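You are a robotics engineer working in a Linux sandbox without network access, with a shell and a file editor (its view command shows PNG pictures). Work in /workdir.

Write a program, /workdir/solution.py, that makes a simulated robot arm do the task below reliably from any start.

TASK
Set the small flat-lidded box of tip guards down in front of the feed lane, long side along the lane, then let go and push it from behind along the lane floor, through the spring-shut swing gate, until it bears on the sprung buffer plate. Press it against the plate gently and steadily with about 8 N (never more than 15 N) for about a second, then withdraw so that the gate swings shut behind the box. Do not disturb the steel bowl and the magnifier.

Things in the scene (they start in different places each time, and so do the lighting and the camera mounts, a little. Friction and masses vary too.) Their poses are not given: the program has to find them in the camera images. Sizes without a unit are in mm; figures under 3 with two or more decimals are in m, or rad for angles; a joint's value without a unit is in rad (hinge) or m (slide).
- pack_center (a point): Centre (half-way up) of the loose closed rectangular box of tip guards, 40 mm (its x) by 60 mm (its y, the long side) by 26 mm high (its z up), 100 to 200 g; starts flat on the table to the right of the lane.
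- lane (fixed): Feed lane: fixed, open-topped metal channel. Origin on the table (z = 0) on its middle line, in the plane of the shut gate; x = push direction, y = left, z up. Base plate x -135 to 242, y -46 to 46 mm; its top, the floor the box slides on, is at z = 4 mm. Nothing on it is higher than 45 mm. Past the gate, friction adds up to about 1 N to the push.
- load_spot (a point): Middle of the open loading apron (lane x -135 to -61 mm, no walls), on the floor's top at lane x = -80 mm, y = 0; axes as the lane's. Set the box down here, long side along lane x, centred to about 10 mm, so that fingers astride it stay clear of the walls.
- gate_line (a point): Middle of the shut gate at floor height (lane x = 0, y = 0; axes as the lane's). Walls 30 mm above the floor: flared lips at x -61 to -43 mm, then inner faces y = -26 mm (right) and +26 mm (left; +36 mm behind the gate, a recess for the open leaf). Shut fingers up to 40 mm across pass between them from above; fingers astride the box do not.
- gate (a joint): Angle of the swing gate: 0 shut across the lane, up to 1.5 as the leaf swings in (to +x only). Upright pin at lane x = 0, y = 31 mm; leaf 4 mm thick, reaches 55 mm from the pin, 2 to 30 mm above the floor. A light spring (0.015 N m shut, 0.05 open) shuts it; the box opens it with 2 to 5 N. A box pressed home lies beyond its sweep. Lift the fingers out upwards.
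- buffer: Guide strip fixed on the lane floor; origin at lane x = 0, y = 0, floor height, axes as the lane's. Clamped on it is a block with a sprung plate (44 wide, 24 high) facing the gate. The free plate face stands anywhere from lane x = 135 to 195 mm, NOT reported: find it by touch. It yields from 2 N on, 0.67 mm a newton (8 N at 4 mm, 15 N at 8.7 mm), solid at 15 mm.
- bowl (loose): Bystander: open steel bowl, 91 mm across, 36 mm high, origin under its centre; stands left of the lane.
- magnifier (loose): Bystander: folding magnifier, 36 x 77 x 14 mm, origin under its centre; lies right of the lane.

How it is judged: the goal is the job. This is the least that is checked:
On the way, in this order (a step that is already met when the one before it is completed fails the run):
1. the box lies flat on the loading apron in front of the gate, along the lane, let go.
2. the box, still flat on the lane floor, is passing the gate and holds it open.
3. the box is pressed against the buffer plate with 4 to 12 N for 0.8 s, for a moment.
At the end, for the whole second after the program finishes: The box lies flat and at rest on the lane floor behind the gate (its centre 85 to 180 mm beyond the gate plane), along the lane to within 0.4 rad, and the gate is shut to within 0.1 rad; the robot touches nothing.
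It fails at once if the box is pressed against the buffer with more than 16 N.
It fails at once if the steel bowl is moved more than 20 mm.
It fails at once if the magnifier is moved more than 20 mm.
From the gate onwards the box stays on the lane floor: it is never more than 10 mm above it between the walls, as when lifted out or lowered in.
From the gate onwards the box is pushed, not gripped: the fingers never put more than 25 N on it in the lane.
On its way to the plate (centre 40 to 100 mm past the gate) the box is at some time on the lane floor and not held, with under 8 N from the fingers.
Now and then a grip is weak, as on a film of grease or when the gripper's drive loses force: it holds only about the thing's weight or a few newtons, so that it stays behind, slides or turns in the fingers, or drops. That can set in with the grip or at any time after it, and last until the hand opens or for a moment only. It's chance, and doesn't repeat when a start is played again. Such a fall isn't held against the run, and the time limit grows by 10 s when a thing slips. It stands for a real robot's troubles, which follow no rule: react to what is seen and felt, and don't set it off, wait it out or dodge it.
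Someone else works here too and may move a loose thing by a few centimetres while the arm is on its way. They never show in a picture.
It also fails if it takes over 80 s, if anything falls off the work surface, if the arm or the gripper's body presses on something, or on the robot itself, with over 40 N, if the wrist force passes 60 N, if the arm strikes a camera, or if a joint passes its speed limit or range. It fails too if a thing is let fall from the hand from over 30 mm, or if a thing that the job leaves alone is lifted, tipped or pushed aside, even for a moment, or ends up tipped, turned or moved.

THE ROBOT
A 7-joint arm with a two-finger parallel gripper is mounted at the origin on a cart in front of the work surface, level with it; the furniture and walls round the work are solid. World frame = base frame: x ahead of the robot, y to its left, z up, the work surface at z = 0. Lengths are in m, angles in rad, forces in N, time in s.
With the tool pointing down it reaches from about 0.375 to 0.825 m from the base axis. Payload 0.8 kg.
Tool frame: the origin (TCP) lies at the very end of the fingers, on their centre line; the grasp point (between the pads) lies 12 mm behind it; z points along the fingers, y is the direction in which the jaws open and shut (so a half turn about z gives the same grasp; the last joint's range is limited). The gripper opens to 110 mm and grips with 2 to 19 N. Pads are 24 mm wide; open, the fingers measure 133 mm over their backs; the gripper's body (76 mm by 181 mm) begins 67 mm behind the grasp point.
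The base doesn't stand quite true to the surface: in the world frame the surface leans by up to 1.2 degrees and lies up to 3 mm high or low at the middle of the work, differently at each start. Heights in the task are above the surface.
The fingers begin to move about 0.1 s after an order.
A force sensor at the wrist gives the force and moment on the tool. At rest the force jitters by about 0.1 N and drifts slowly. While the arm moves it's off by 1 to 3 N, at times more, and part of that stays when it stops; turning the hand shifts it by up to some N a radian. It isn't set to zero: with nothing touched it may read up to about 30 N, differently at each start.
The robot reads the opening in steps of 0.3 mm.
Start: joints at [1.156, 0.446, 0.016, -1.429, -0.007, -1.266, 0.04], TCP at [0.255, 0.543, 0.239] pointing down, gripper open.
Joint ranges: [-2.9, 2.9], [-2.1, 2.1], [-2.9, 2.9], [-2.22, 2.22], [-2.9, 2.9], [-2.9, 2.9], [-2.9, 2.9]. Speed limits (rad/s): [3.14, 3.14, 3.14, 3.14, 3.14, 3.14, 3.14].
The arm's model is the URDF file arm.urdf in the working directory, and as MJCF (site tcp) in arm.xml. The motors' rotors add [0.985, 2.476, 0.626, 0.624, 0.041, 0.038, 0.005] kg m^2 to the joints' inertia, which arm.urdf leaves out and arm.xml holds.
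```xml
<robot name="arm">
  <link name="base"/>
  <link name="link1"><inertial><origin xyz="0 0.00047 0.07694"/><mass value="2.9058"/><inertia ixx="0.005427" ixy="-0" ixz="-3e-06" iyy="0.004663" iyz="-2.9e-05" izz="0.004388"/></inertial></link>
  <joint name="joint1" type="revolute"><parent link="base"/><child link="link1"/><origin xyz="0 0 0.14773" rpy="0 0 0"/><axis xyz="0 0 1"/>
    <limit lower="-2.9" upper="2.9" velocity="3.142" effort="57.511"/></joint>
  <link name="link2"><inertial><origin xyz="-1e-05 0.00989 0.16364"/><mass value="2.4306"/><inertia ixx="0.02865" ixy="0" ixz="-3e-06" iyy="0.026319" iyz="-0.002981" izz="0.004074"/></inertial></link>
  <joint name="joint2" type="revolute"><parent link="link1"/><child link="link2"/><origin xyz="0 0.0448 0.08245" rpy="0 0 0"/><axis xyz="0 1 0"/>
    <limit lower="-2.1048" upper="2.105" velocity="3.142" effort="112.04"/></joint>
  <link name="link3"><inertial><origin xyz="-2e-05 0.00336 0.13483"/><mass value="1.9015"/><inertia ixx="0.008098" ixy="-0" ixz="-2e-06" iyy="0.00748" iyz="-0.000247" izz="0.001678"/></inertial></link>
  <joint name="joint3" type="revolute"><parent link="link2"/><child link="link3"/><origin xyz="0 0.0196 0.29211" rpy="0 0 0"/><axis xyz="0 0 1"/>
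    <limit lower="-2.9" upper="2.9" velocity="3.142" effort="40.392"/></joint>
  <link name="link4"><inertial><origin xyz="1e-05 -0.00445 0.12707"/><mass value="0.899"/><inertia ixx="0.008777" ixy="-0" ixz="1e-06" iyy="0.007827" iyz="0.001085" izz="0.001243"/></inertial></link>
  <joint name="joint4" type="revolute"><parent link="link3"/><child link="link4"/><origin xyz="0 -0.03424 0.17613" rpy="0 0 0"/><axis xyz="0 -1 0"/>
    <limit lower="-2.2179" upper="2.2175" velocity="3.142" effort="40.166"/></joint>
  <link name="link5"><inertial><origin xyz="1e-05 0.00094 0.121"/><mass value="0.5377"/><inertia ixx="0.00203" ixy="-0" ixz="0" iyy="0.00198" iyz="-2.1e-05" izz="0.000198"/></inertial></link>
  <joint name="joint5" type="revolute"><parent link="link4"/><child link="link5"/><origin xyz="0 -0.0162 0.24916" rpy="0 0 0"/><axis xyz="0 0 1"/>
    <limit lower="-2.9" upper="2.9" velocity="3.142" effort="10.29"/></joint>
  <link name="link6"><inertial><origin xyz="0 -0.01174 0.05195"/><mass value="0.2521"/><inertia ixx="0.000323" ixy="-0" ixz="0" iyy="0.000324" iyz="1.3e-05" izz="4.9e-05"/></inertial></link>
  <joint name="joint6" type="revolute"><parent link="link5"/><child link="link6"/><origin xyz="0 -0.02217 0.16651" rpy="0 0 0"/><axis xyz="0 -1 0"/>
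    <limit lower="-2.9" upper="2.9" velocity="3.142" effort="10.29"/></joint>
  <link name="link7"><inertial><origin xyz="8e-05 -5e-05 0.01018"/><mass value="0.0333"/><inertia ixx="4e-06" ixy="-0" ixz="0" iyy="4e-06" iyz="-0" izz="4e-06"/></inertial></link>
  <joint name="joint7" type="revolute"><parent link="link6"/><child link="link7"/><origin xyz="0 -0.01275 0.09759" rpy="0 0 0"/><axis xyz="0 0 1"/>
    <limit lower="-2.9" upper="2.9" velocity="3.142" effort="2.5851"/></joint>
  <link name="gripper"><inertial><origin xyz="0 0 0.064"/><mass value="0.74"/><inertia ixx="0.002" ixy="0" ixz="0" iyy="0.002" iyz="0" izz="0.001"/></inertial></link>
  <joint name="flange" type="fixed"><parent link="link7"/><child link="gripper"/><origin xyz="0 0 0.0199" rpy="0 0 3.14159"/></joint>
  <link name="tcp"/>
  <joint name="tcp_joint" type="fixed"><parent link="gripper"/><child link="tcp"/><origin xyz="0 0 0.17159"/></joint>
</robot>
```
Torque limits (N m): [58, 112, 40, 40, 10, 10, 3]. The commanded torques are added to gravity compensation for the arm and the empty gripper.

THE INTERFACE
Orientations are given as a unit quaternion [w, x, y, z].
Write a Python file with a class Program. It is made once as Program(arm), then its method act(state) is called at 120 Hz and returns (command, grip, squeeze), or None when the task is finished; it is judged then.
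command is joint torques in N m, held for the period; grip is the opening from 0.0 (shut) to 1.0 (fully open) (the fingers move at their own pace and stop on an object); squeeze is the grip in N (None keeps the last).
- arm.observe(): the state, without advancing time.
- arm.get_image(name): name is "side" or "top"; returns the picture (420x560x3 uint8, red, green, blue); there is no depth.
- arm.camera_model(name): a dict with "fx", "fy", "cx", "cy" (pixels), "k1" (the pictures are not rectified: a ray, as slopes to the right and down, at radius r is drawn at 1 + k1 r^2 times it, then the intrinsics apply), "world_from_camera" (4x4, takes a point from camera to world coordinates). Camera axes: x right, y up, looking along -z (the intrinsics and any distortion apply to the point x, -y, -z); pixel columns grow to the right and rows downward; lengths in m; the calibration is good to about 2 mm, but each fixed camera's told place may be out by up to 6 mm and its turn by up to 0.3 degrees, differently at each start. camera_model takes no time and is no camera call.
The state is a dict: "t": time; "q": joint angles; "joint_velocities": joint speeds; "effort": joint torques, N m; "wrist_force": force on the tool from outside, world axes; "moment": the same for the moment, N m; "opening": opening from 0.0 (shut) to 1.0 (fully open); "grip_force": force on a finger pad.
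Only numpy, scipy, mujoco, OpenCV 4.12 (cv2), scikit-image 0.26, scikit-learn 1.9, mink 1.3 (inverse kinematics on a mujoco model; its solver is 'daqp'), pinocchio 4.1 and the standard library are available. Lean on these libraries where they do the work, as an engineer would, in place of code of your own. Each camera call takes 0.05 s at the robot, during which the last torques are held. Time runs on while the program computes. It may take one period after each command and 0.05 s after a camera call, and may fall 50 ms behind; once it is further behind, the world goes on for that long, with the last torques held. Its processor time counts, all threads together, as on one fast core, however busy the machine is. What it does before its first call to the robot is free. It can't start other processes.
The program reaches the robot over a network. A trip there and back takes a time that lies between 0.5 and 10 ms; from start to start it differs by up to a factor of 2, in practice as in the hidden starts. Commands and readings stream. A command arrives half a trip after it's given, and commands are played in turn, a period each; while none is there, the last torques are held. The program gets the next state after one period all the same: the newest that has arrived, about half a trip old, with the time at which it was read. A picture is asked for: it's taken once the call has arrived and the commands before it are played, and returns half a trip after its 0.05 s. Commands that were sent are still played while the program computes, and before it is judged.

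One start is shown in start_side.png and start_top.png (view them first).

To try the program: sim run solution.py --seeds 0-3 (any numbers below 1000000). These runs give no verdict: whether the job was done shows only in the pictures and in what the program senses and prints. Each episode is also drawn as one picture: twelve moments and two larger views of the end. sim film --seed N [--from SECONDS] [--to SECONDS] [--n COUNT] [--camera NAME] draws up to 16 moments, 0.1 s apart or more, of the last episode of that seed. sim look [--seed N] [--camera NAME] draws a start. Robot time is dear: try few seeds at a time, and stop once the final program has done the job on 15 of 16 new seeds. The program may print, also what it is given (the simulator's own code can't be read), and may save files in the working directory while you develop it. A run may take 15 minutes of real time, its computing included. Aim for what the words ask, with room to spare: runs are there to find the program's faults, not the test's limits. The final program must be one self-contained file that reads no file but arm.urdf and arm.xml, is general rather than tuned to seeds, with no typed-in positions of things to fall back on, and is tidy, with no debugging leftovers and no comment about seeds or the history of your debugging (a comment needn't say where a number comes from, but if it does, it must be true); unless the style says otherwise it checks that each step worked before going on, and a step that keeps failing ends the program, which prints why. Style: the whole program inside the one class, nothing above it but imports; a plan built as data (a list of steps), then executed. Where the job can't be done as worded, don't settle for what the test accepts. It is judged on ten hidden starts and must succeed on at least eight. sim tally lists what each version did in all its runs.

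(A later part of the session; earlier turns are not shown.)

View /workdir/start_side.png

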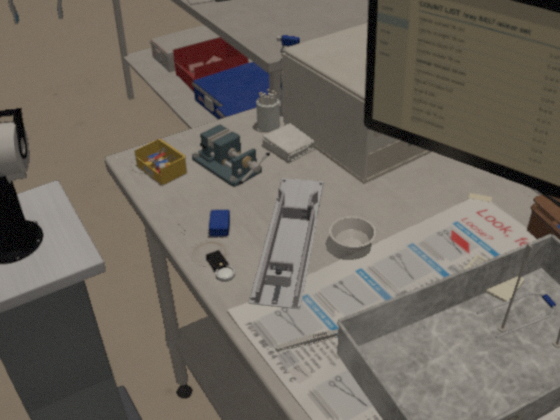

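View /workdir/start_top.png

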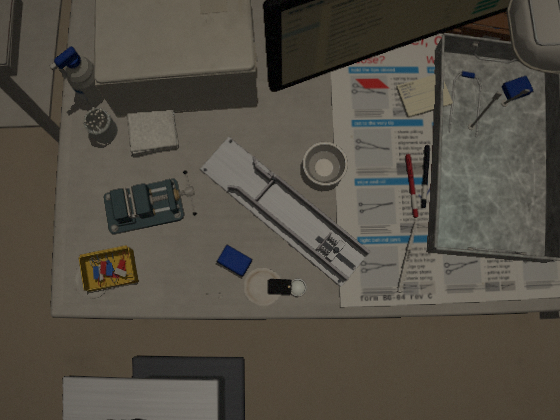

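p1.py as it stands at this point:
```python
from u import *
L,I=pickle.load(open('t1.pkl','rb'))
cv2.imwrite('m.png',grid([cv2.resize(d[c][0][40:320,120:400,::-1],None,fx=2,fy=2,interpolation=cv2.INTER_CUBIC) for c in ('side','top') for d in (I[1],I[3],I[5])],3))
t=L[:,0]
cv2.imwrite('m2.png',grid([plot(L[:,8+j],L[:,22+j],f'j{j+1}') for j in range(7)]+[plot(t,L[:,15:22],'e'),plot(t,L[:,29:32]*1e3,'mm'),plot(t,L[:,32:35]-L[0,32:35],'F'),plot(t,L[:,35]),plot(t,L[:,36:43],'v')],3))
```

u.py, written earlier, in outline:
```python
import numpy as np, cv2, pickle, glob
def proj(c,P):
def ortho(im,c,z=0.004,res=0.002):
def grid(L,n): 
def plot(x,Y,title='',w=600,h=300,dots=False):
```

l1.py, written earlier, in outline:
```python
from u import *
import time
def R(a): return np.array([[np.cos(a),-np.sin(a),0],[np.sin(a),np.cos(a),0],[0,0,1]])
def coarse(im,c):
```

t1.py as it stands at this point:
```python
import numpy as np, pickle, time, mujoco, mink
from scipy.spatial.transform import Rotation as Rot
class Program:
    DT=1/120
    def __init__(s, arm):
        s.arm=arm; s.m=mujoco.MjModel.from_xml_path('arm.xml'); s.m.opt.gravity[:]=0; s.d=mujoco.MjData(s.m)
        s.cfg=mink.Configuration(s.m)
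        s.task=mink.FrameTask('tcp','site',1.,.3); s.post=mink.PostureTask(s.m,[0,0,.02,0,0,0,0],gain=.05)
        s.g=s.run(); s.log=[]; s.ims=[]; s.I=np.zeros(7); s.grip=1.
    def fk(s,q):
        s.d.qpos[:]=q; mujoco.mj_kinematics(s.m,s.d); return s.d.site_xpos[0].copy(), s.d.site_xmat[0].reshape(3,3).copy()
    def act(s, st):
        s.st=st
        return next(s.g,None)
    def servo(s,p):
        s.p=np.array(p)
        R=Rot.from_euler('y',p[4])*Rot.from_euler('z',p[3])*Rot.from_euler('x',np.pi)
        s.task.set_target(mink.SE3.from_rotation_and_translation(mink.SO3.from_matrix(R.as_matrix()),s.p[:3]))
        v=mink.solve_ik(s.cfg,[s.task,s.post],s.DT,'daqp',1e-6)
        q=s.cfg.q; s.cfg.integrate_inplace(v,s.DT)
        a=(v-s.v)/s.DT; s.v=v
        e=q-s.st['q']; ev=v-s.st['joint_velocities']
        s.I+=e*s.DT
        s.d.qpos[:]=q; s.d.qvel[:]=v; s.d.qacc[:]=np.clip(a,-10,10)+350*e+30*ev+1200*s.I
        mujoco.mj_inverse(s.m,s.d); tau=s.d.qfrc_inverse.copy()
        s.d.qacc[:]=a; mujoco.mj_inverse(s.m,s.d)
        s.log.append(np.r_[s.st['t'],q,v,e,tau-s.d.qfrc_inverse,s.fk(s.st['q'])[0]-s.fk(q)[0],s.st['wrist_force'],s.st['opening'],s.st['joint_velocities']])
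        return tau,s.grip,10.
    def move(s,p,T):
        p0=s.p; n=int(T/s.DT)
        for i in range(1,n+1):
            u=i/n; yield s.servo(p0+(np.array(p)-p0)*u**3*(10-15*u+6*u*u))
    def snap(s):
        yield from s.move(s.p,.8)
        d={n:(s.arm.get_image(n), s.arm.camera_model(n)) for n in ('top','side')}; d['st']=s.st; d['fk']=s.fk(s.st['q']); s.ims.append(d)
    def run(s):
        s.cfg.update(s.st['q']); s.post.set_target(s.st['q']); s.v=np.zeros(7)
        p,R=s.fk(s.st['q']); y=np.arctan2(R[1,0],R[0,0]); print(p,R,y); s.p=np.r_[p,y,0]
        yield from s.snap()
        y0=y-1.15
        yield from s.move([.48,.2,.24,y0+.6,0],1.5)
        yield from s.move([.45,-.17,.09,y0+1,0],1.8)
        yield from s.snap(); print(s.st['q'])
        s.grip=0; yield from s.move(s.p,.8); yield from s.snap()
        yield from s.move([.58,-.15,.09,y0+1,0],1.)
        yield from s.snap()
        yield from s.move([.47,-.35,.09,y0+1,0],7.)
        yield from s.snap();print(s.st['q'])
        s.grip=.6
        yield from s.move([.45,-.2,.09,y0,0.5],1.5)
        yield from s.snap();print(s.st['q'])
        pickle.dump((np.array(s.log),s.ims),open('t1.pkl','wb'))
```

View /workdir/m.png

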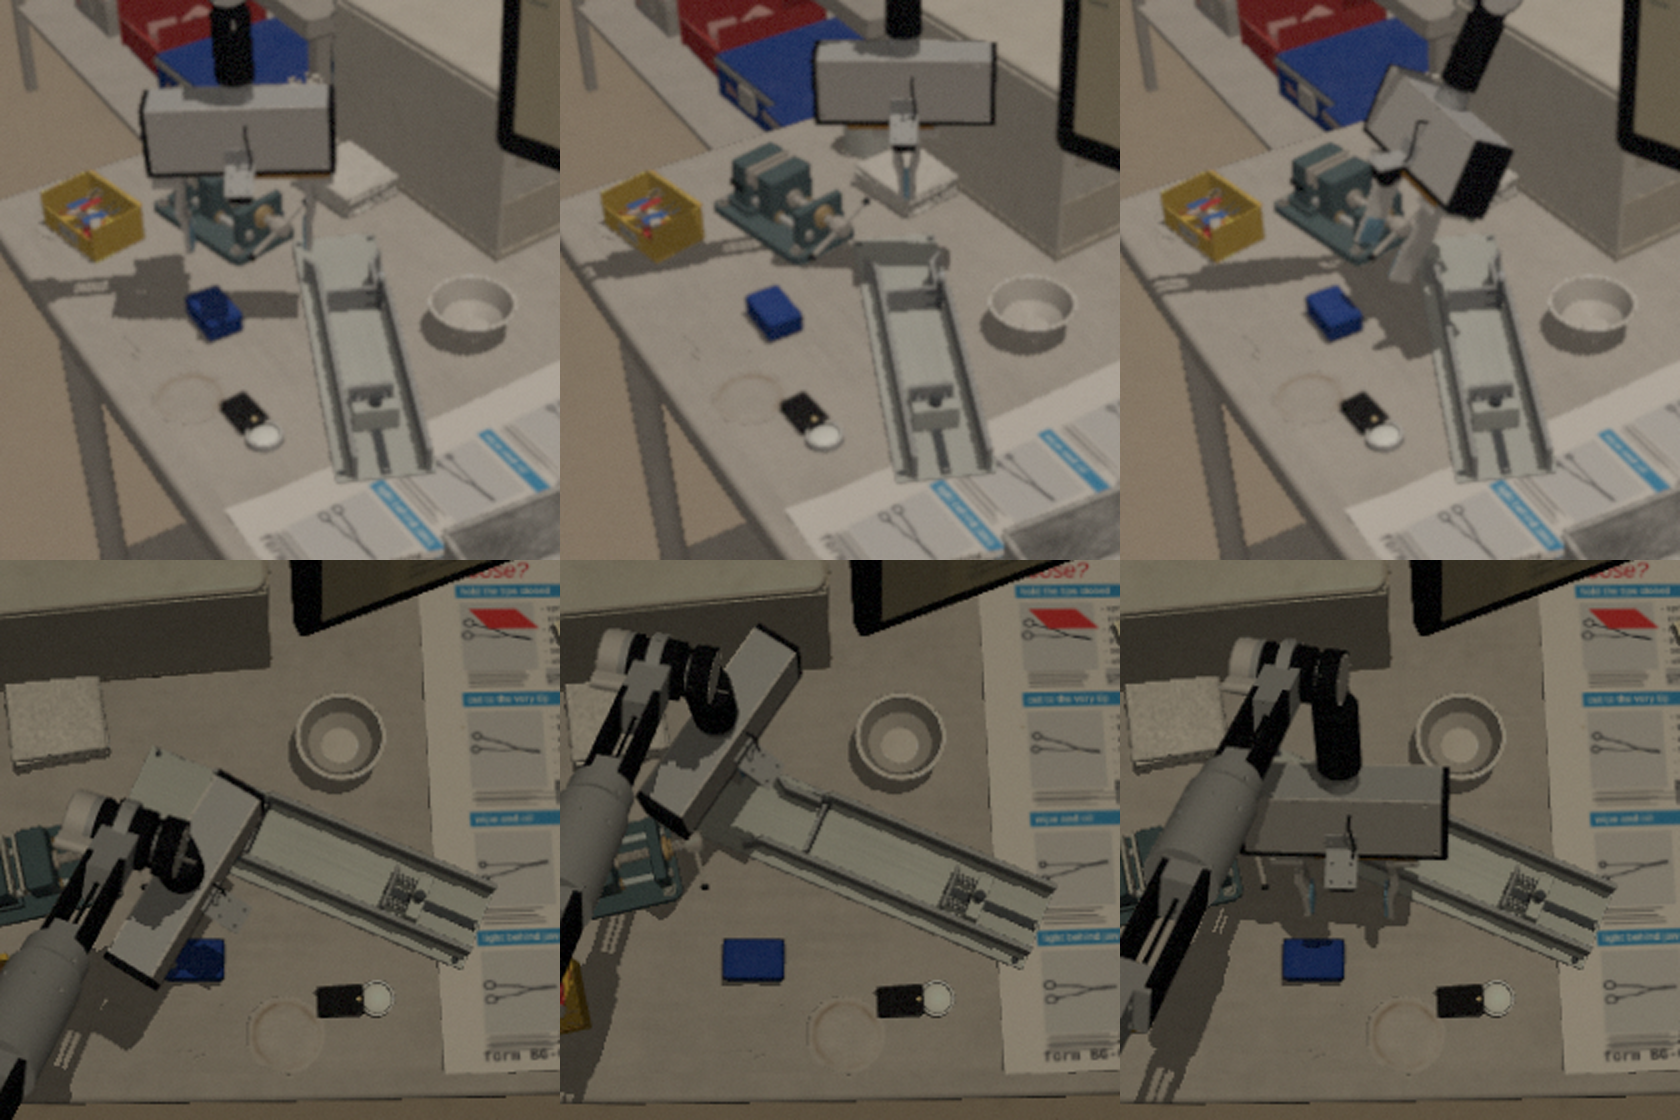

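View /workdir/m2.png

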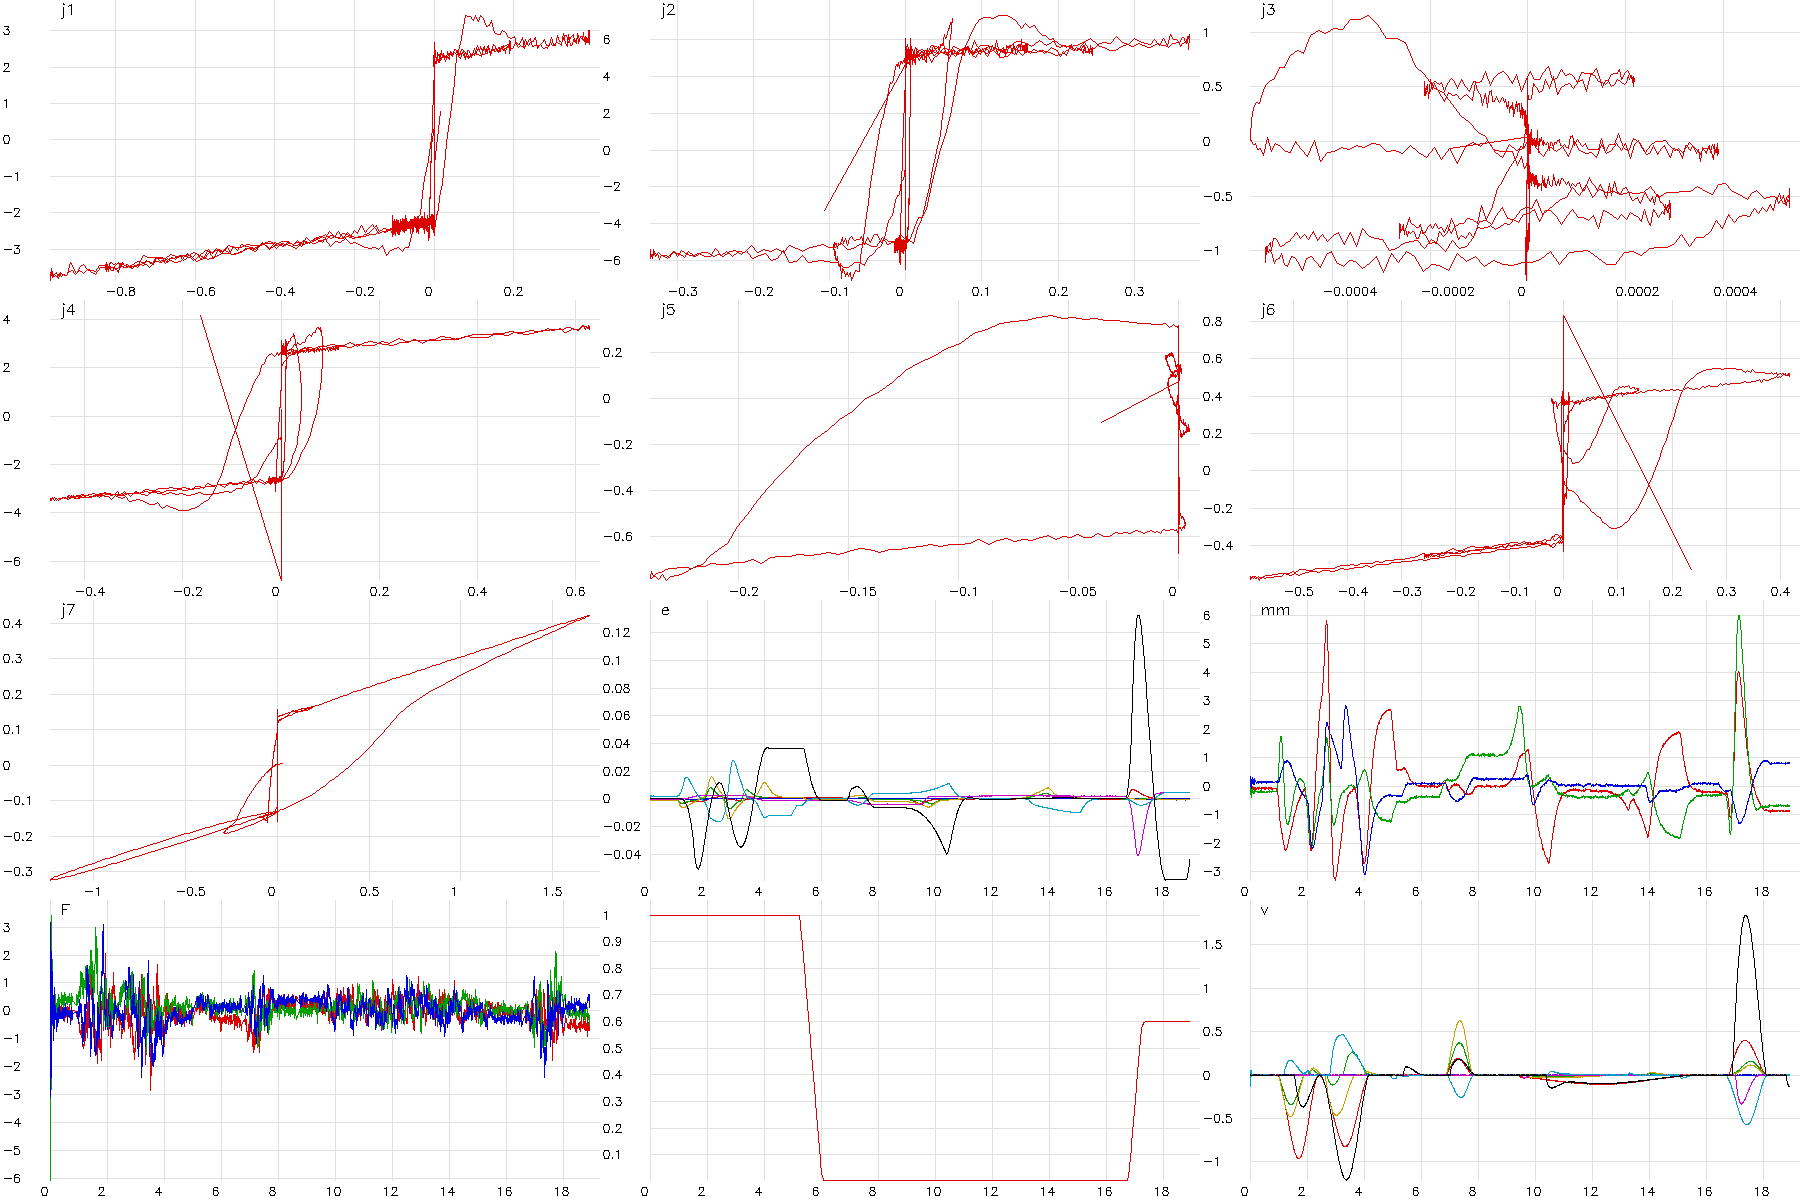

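```bash
cd /workdir; python - <<'E'
s=open('t1.py').read()
s=s.replace("tau=s.d.qfrc_inverse.copy()","""tau=s.d.qfrc_inverse.copy()
        tau+=np.array([2.2,5.1,1.5,2.6,.55,.36,.13])*.85*np.tanh((v+.02*a+2*e)/.008)+np.array([1.5,2,1.5,1.7,.6,.36,.17])*v+np.array([0,0,0,0,20,20,4])*(e+4*s.I)""")
s=s.replace("s.p=np.r_[p,y,0]\n","s.p=np.r_[p,y,0]\n        for _ in range(4): s.servo(s.p)\n")
a=s.index("        yield from s.move([.45,-.17"); b=s.index("        pickle.dump")
s=s[:a]+"""        yield from s.move([.52,-.27,.1,-.5,0],1.8)
        yield from s.snap()
        for k,y in enumerate([-2.05,-1.3,.3,1.05,1.9]):
            s.grip=[.36,1,0,.36,0][k]
            yield from s.move([.52,-.27,.1,y,0],1.5); yield from s.snap()
"""+s[b:]
open('t2.py','w').write(s)
E
sim run t2.py --seeds 2; python p1.py; python -c "
from u import *
L,I=pickle.load(open('t1.pkl','rb'))
V=[]
for c in ('side','top'):
  for d in I[1:]:
    u,v=proj(d[c][1],d['fk'][0]+[0,0,.08]).astype(int); V.append(cv2.resize(d[c][0][v-65:v+65,u-75:u+75,::-1],None,fx=3,fy=3,interpolation=cv2.INTER_CUBIC))
cv2.imwrite('m.png',cv2.convertScaleAbs(grid(V,3),alpha=1.4))"
```

View /workdir/m.png

View /workdir/m2.png

```text
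seed 2: ran (18.52 s)
  peaks (forces smoothed over 0.04 s; joint_speed as a share of its limit): {'wrist_N': 0.84, 'joint_speed': 0.63}
  printed:
    [0.25466683 0.54292068 0.23776181] [[ 4.24789610e-01  9.05291759e-01 -7.86193461e-04]
     [ 9.05290965e-01 -4.24790293e-01 -1.21504188e-03]
     [-1.43393475e-03 -1.95596670e-04 -9.99998953e-01]] 1.1320663711965733
seed 2 drawn, picture: /workdir/pics/film_18_2.png
1 run
```

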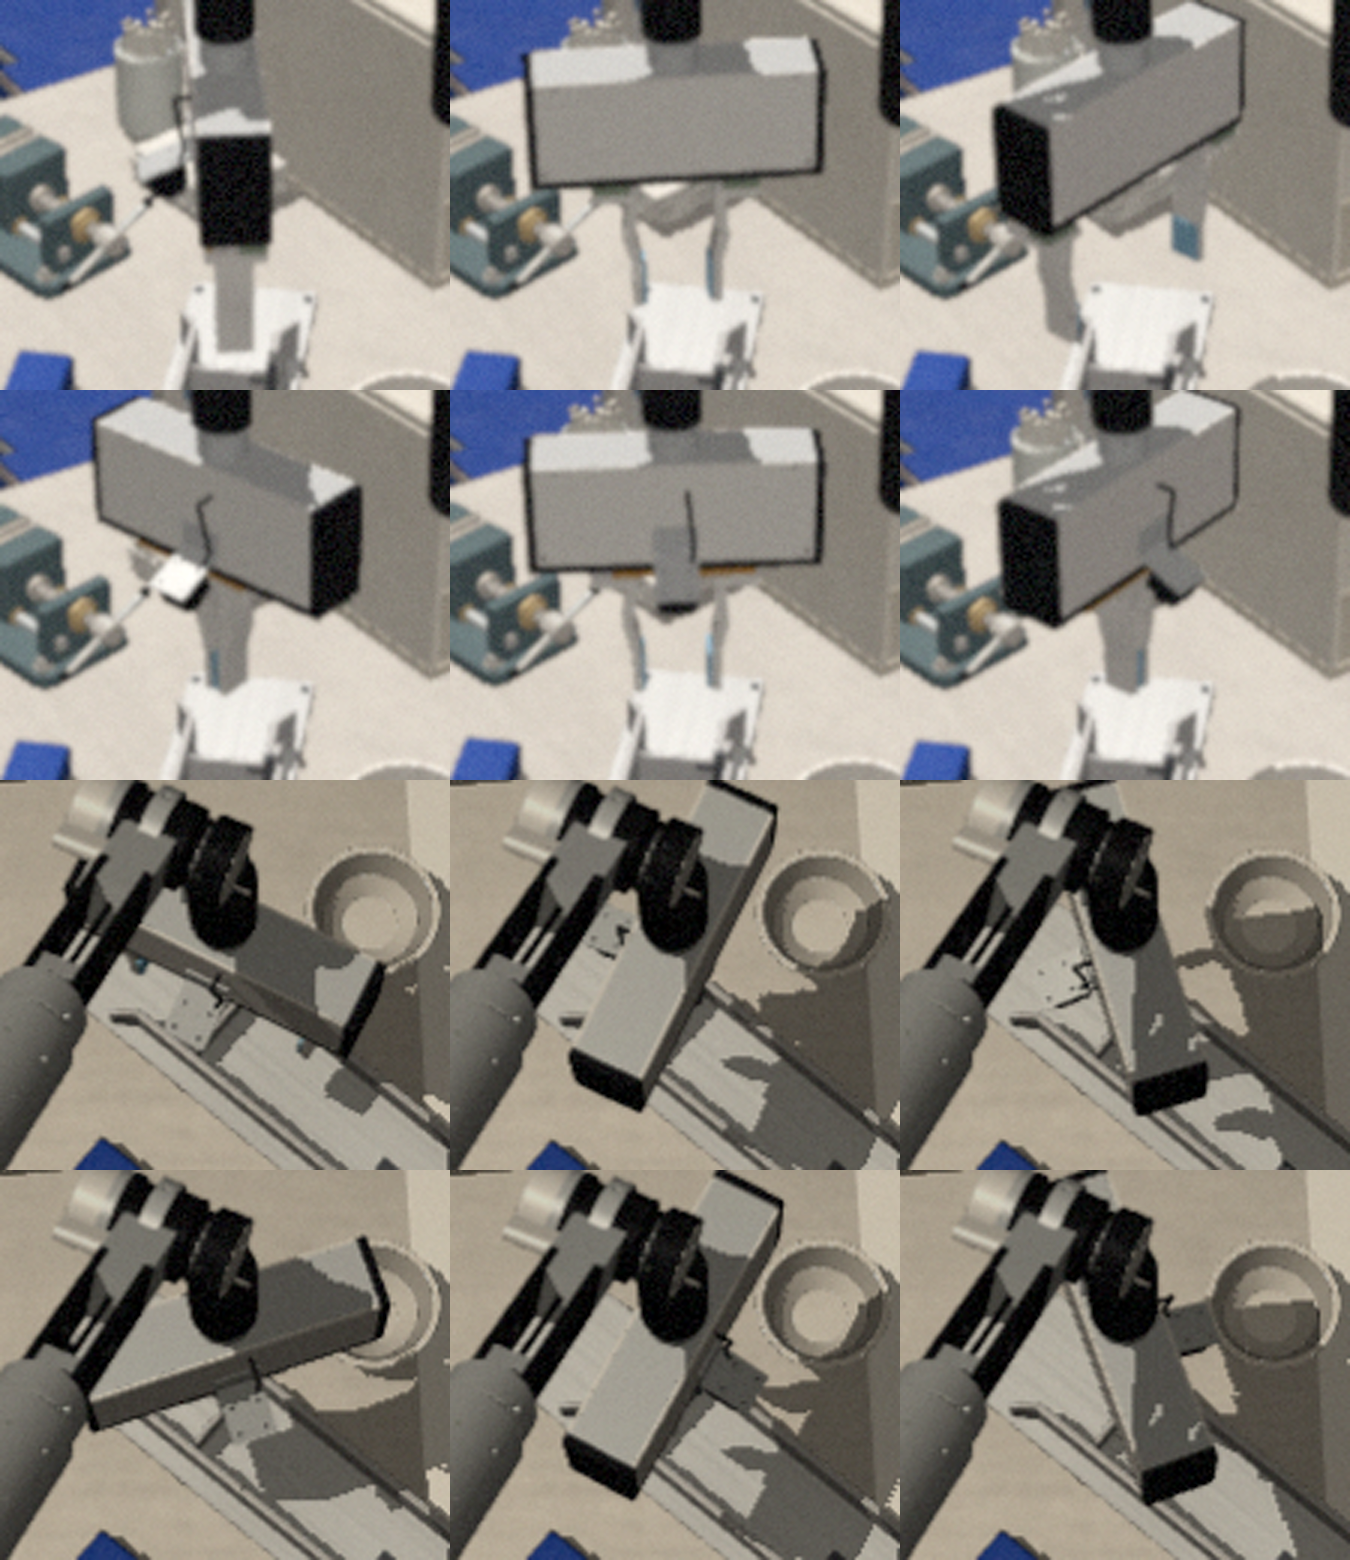

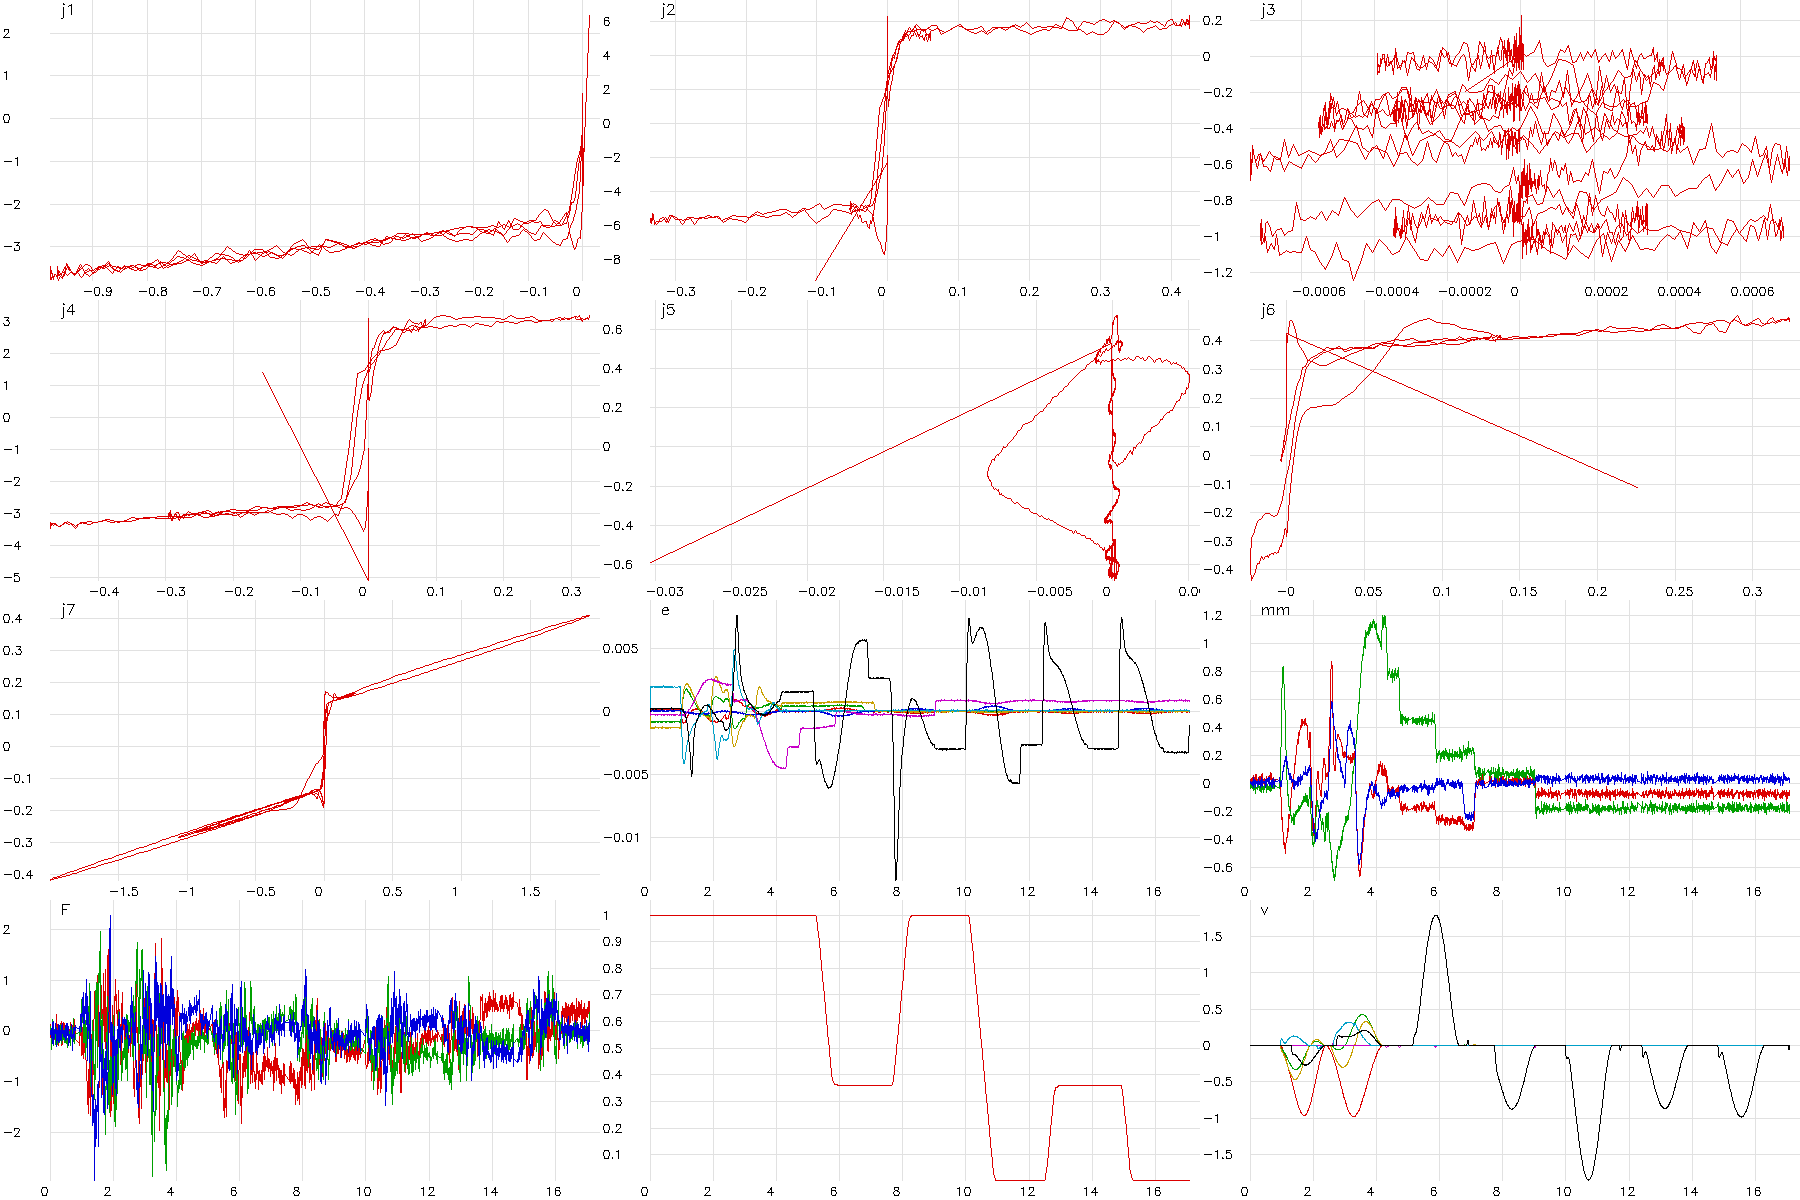

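```bash
cd /workdir; cp t1.pkl t2.pkl; cat > g1.py <<'E'
from u import *
from l1 import R,view
from scipy.ndimage import map_coordinates as mc
from scipy.optimize import minimize, differential_evolution
import itertools
L,I=pickle.load(open('t2.pkl','rb'))
def samp(g,uv): return mc(g,[uv[...,1],uv[...,0]],order=1)
views=[(1,'side'),(3,'side'),(4,'side'),(6,'side'),(2,'top'),(3,'top'),(5,'top'),(6,'top')]
G={v:cv2.GaussianBlur(I[v[0]][v[1]][0].astype('f4').mean(2),(0,0),.6) for v in views}
def hull(v,g):
    p,Rm=I[v[0]]['fk']; c=I[v[0]][v[1]][1]; s=np.sign((c['world_from_camera'][:3,3]-p)@Rm[:,1])
    P=np.array(list(itertools.product([-g[0],g[0]],[s*g[1],s*(g[1]-g[4])],[-g[2],-g[3]])))/1e3
    return cv2.convexHull(proj(c,P@Rm.T+p).astype('f4'))[:,0].astype(float)
def sc(v,g,sh):
    h=hull(v,g)+sh; e=np.roll(h,-1,0)-h; l=np.linalg.norm(e,axis=1); n=np.c_[e[:,1],-e[:,0]]/l[:,None]
    P=h+e*np.linspace(.1,.9,15)[:,None,None]
    return (np.sqrt(np.maximum(samp(G[v],P+n*.8)-samp(G[v],P-n*.8),0)).mean(0)*l).sum()/l.sum()-.05*samp(G[v],P-2*n)[:,l>6].mean()
f=lambda x:-sum(sc(v,[x[0],x[1],x[2],x[3],x[4]],x[5:7] if v[1]=='side' else x[7:9]) for v in views)
r=differential_evolution(f,[(17,27),(86,94),(78,95),(150,175),(1,6)]+[(-6,6)]*4,popsize=8,maxiter=120,seed=0,tol=1e-4)
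print(r.x.round(2),r.fun)
V=[]
for v in views:
    sh=r.x[5:7] if v[1]=='side' else r.x[7:9]
    q=minimize(lambda s:-sc(v,r.x,s),sh,method='Nelder-Mead',options=dict(initial_simplex=sh+np.array([[0,0],[1,0],[0,1]]))); print(v,q.x.round(2),q.fun)
# lane
B=np.load('coarse.npy'); A=[];PP=[]
ring=np.c_[np.cos(np.arange(8)*np.pi/4),np.sin(np.arange(8)*np.pi/4),np.zeros(8)]*.0055
for d,b in zip(D,B):
    g=cv2.GaussianBlur(d['top'][0].astype('f4').mean(2),(0,0),.8); out=[]
    for s in ([-127,40],[-127,-40],[233,-40]):
        X,Y=np.meshgrid(np.arange(-9,9,.25),np.arange(-7,7,.25)); P=np.c_[X.ravel()+s[0],Y.ravel()+s[1],X.ravel()*0+5]/1e3@R(b[2]).T+[b[0],b[1],0]
        v=np.sort(samp(g,proj(d['top'][1],P[:,None]+ring)),1)[:,:4].mean(1)*.3-samp(g,proj(d['top'][1],P)); out.append(P[v.argmax()])
    a,bb,c=out; u=c-bb; yaw=np.arctan2(u[1],u[0]); print(((a-bb)@R(yaw)*1e3).round(1),(np.linalg.norm(u)*1e3).round(1))
    o=(a+bb+c)/3-R(yaw)@np.array([-127-127+233,-40,0])/3e3; A.append(view(*d['top'],[o[0],o[1],yaw],res=.00025)); PP.append([o[0],o[1],yaw])
m=cv2.convertScaleAbs(np.mean(A,0)[...,::-1].copy(),alpha=1.5)
px=lambda x,y:(int((x+160)*4),int((60-y)*4))
cv2.rectangle(m,px(-135,46),px(242,-46),(0,0,255));cv2.line(m,px(-160,0),px(270,0),(0,0,255));cv2.line(m,px(0,60),px(0,-60),(0,0,255));cv2.line(m,px(0,36),px(270,36),(0,255,0))
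d=D[0]
z=np.hstack([cv2.resize(d['top'][0][130:250,90:233,::-1],None,fx=6,fy=6,interpolation=cv2.INTER_CUBIC),cv2.resize(d['side'][0][90:210,180:323,::-1],None,fx=6,fy=6,interpolation=cv2.INTER_CUBIC)])
cv2.imwrite('m.png',np.vstack([cv2.convertScaleAbs(z,alpha=1.5),m[:,:z.shape[1]]]))
E
python g1.py
```

View /workdir/m.png

```text
[ 20.61  89.78  93.82 164.65   5.85  -0.63  -5.65  -0.7   -3.25] -52.671425027513
(1, 'side') [-0.83 -5.54] -6.3753408139737555
(3, 'side') [-0.61 -5.68] -5.953688824188613
(4, 'side') [-0.6  -5.67] -6.130182722868937
(6, 'side') [-0.57 -5.72] -6.217781310344455
(2, 'top') [-0.78 -3.28] -7.438464449482919
(3, 'top') [-0.7 -3.2] -6.5491675267097795
(5, 'top') [-0.82 -3.34] -7.4151107961021765
(6, 'top') [-0.62 -3.22] -6.650677332247532
[ 2.2 80.   0. ] 357.0
[-0.8 79.5  0. ] 358.3
[ 1.1 81.5  0. ] 358.8
[-0.3 79.5  0. ] 355.0
[-1.9 80.2  0. ] 355.6
[ 0.2 78.8  0. ] 355.4
[-0.  79.8  0. ] 357.3
[-1.1 79.5  0. ] 356.0
[-1.1 82.3  0. ] 358.5
[-1.2 80.   0. ] 355.8
[ 0.6 80.3  0. ] 356.8
[ 0.4 81.   0. ] 355.8
[12.2 84.5  0. ] 367.8
[-7.2 81.9  0. ] 348.8
[-0.8 78.5  0. ] 357.6
[ 0.4 79.3  0. ] 357.5
```

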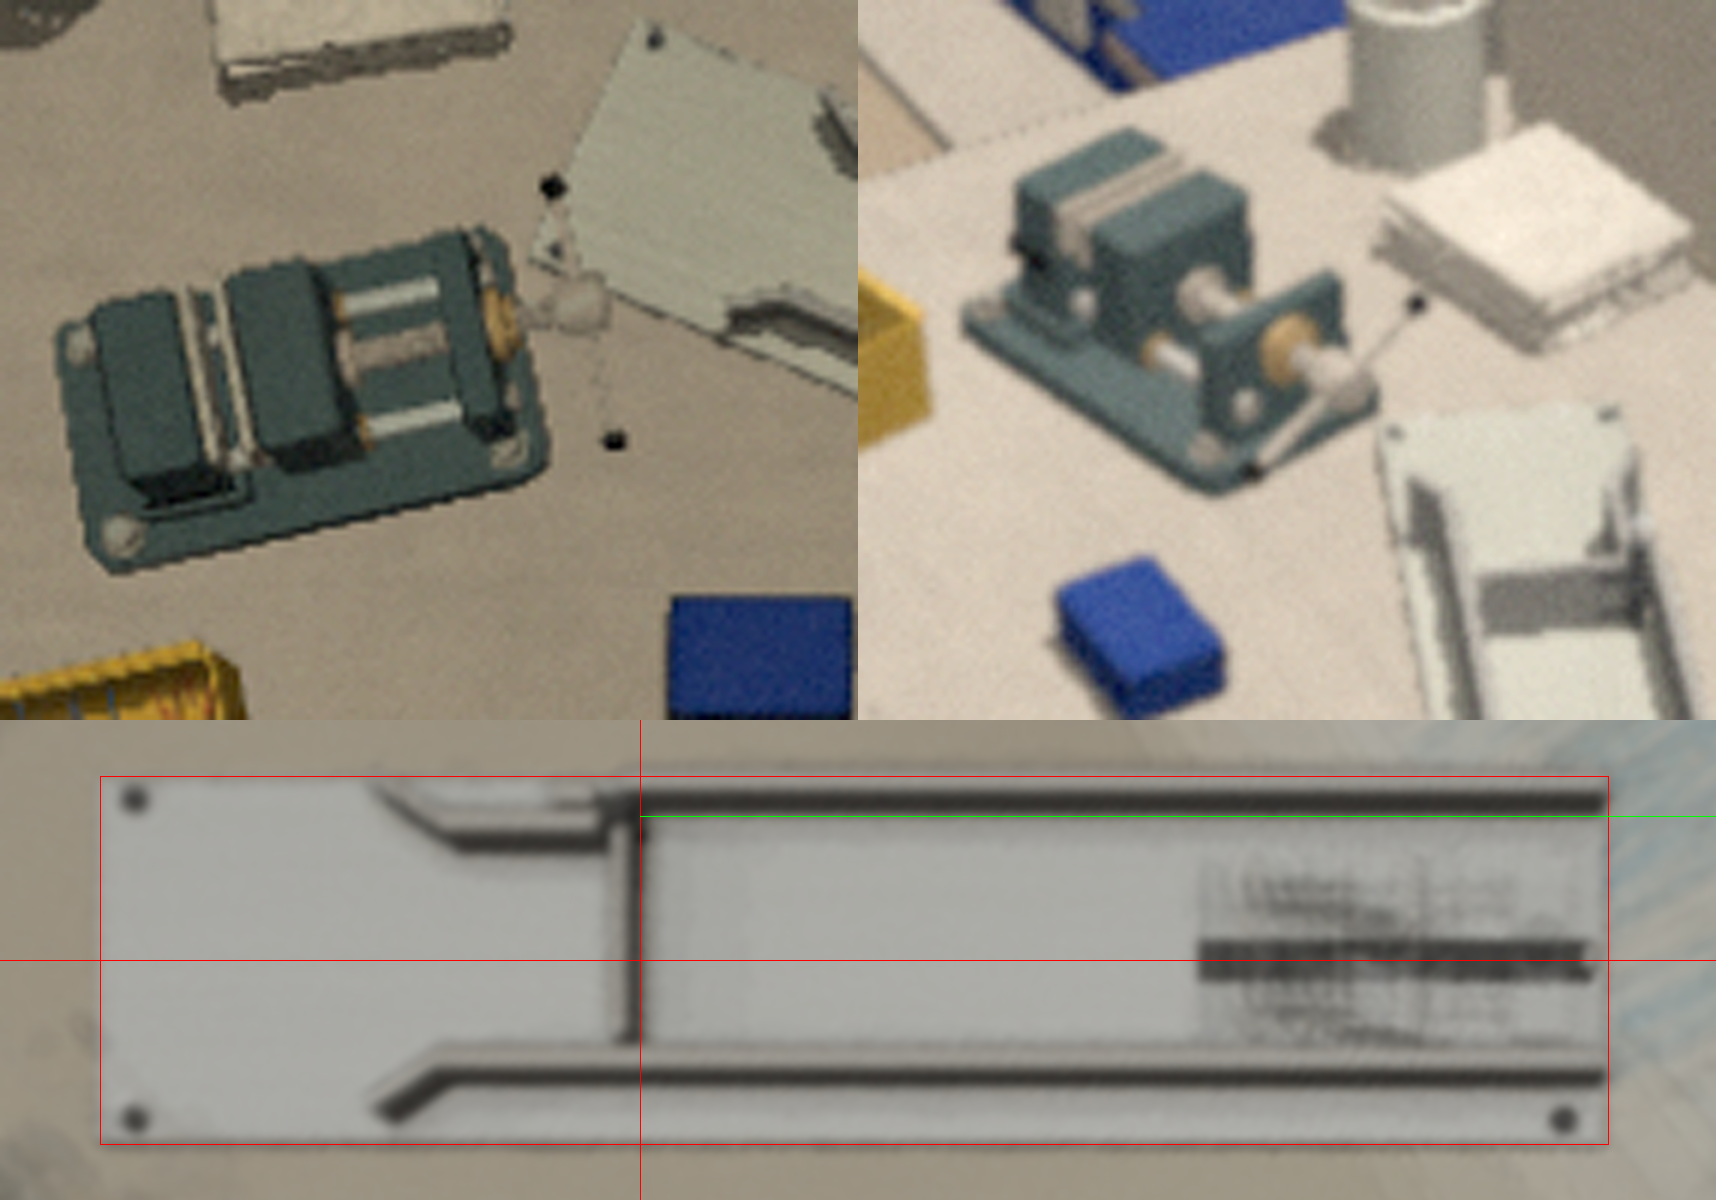

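```bash
cd /workdir; cat > g2.py <<'E'
from u import *
from l1 import R
from scipy.optimize import least_squares
d=D[0];B=np.load('coarse.npy')
for n,t,s in [('ballA',(182,161.2),(273,140.5)),('ballB',(192.3,203.3),(245.7,168.5)),('hub',(186.7,180.5),(259.2,152)),('jaw',(90+308/6,130+262/6),(180+(1245-858)/6,90+190/6)),('endplate',(90+468/6,130+232/6),(180+(1335-858)/6,90+275/6)),('screw',(90+655/6,130+38/6),(180+(1607-858)/6,90+413/6))]:
    r=least_squares(lambda p:np.r_[proj(d['top'][1],p)+.5-t,proj(d['side'][1],p)+.5-s],[.5,0,0]);print(n,r.x.round(3),((r.x-[*B[0][:2],0])@R(B[0][2])).round(3))
    if n in('ballA','hub'): print(np.array([((r.x-[*b[:2],0])@R(b[2]))[:2]*1e3 for b in B]).round().T)
E
python g2.py
```

```text
ballA [ 0.561 -0.091  0.05 ] [-0.129 -0.02   0.05 ]
[[-129. -135. -158. -120. -182. -163. -152. -133. -116. -154. -132. -156.
  -126. -136. -144. -110.]
 [ -20.  -99.  -90. -101.  -42.  -24.  -82.  -25.  -72.  -76. -108.  -60.
   -45.  -28.  -68.  -76.]]
ballB [ 0.483 -0.107  0.017] [-0.082 -0.085  0.017]
hub [ 0.523 -0.098  0.04 ] [-0.106 -0.052  0.04 ]
[[-106. -107. -127.  -89. -157. -139. -124. -109.  -86. -130. -103. -125.
   -96. -109. -120.  -79.]
 [ -52. -125. -113. -123.  -71.  -54. -108.  -55.  -96. -106. -133.  -83.
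   -69.  -55.  -98.  -99.]]
jaw [ 0.534 -0.014  0.068] [-0.188 -0.077  0.068]
endplate [ 0.545 -0.063  0.054] [-0.147 -0.046  0.054]
screw [ 0.626 -0.118 -0.009] [-0.13   0.051 -0.009]
```

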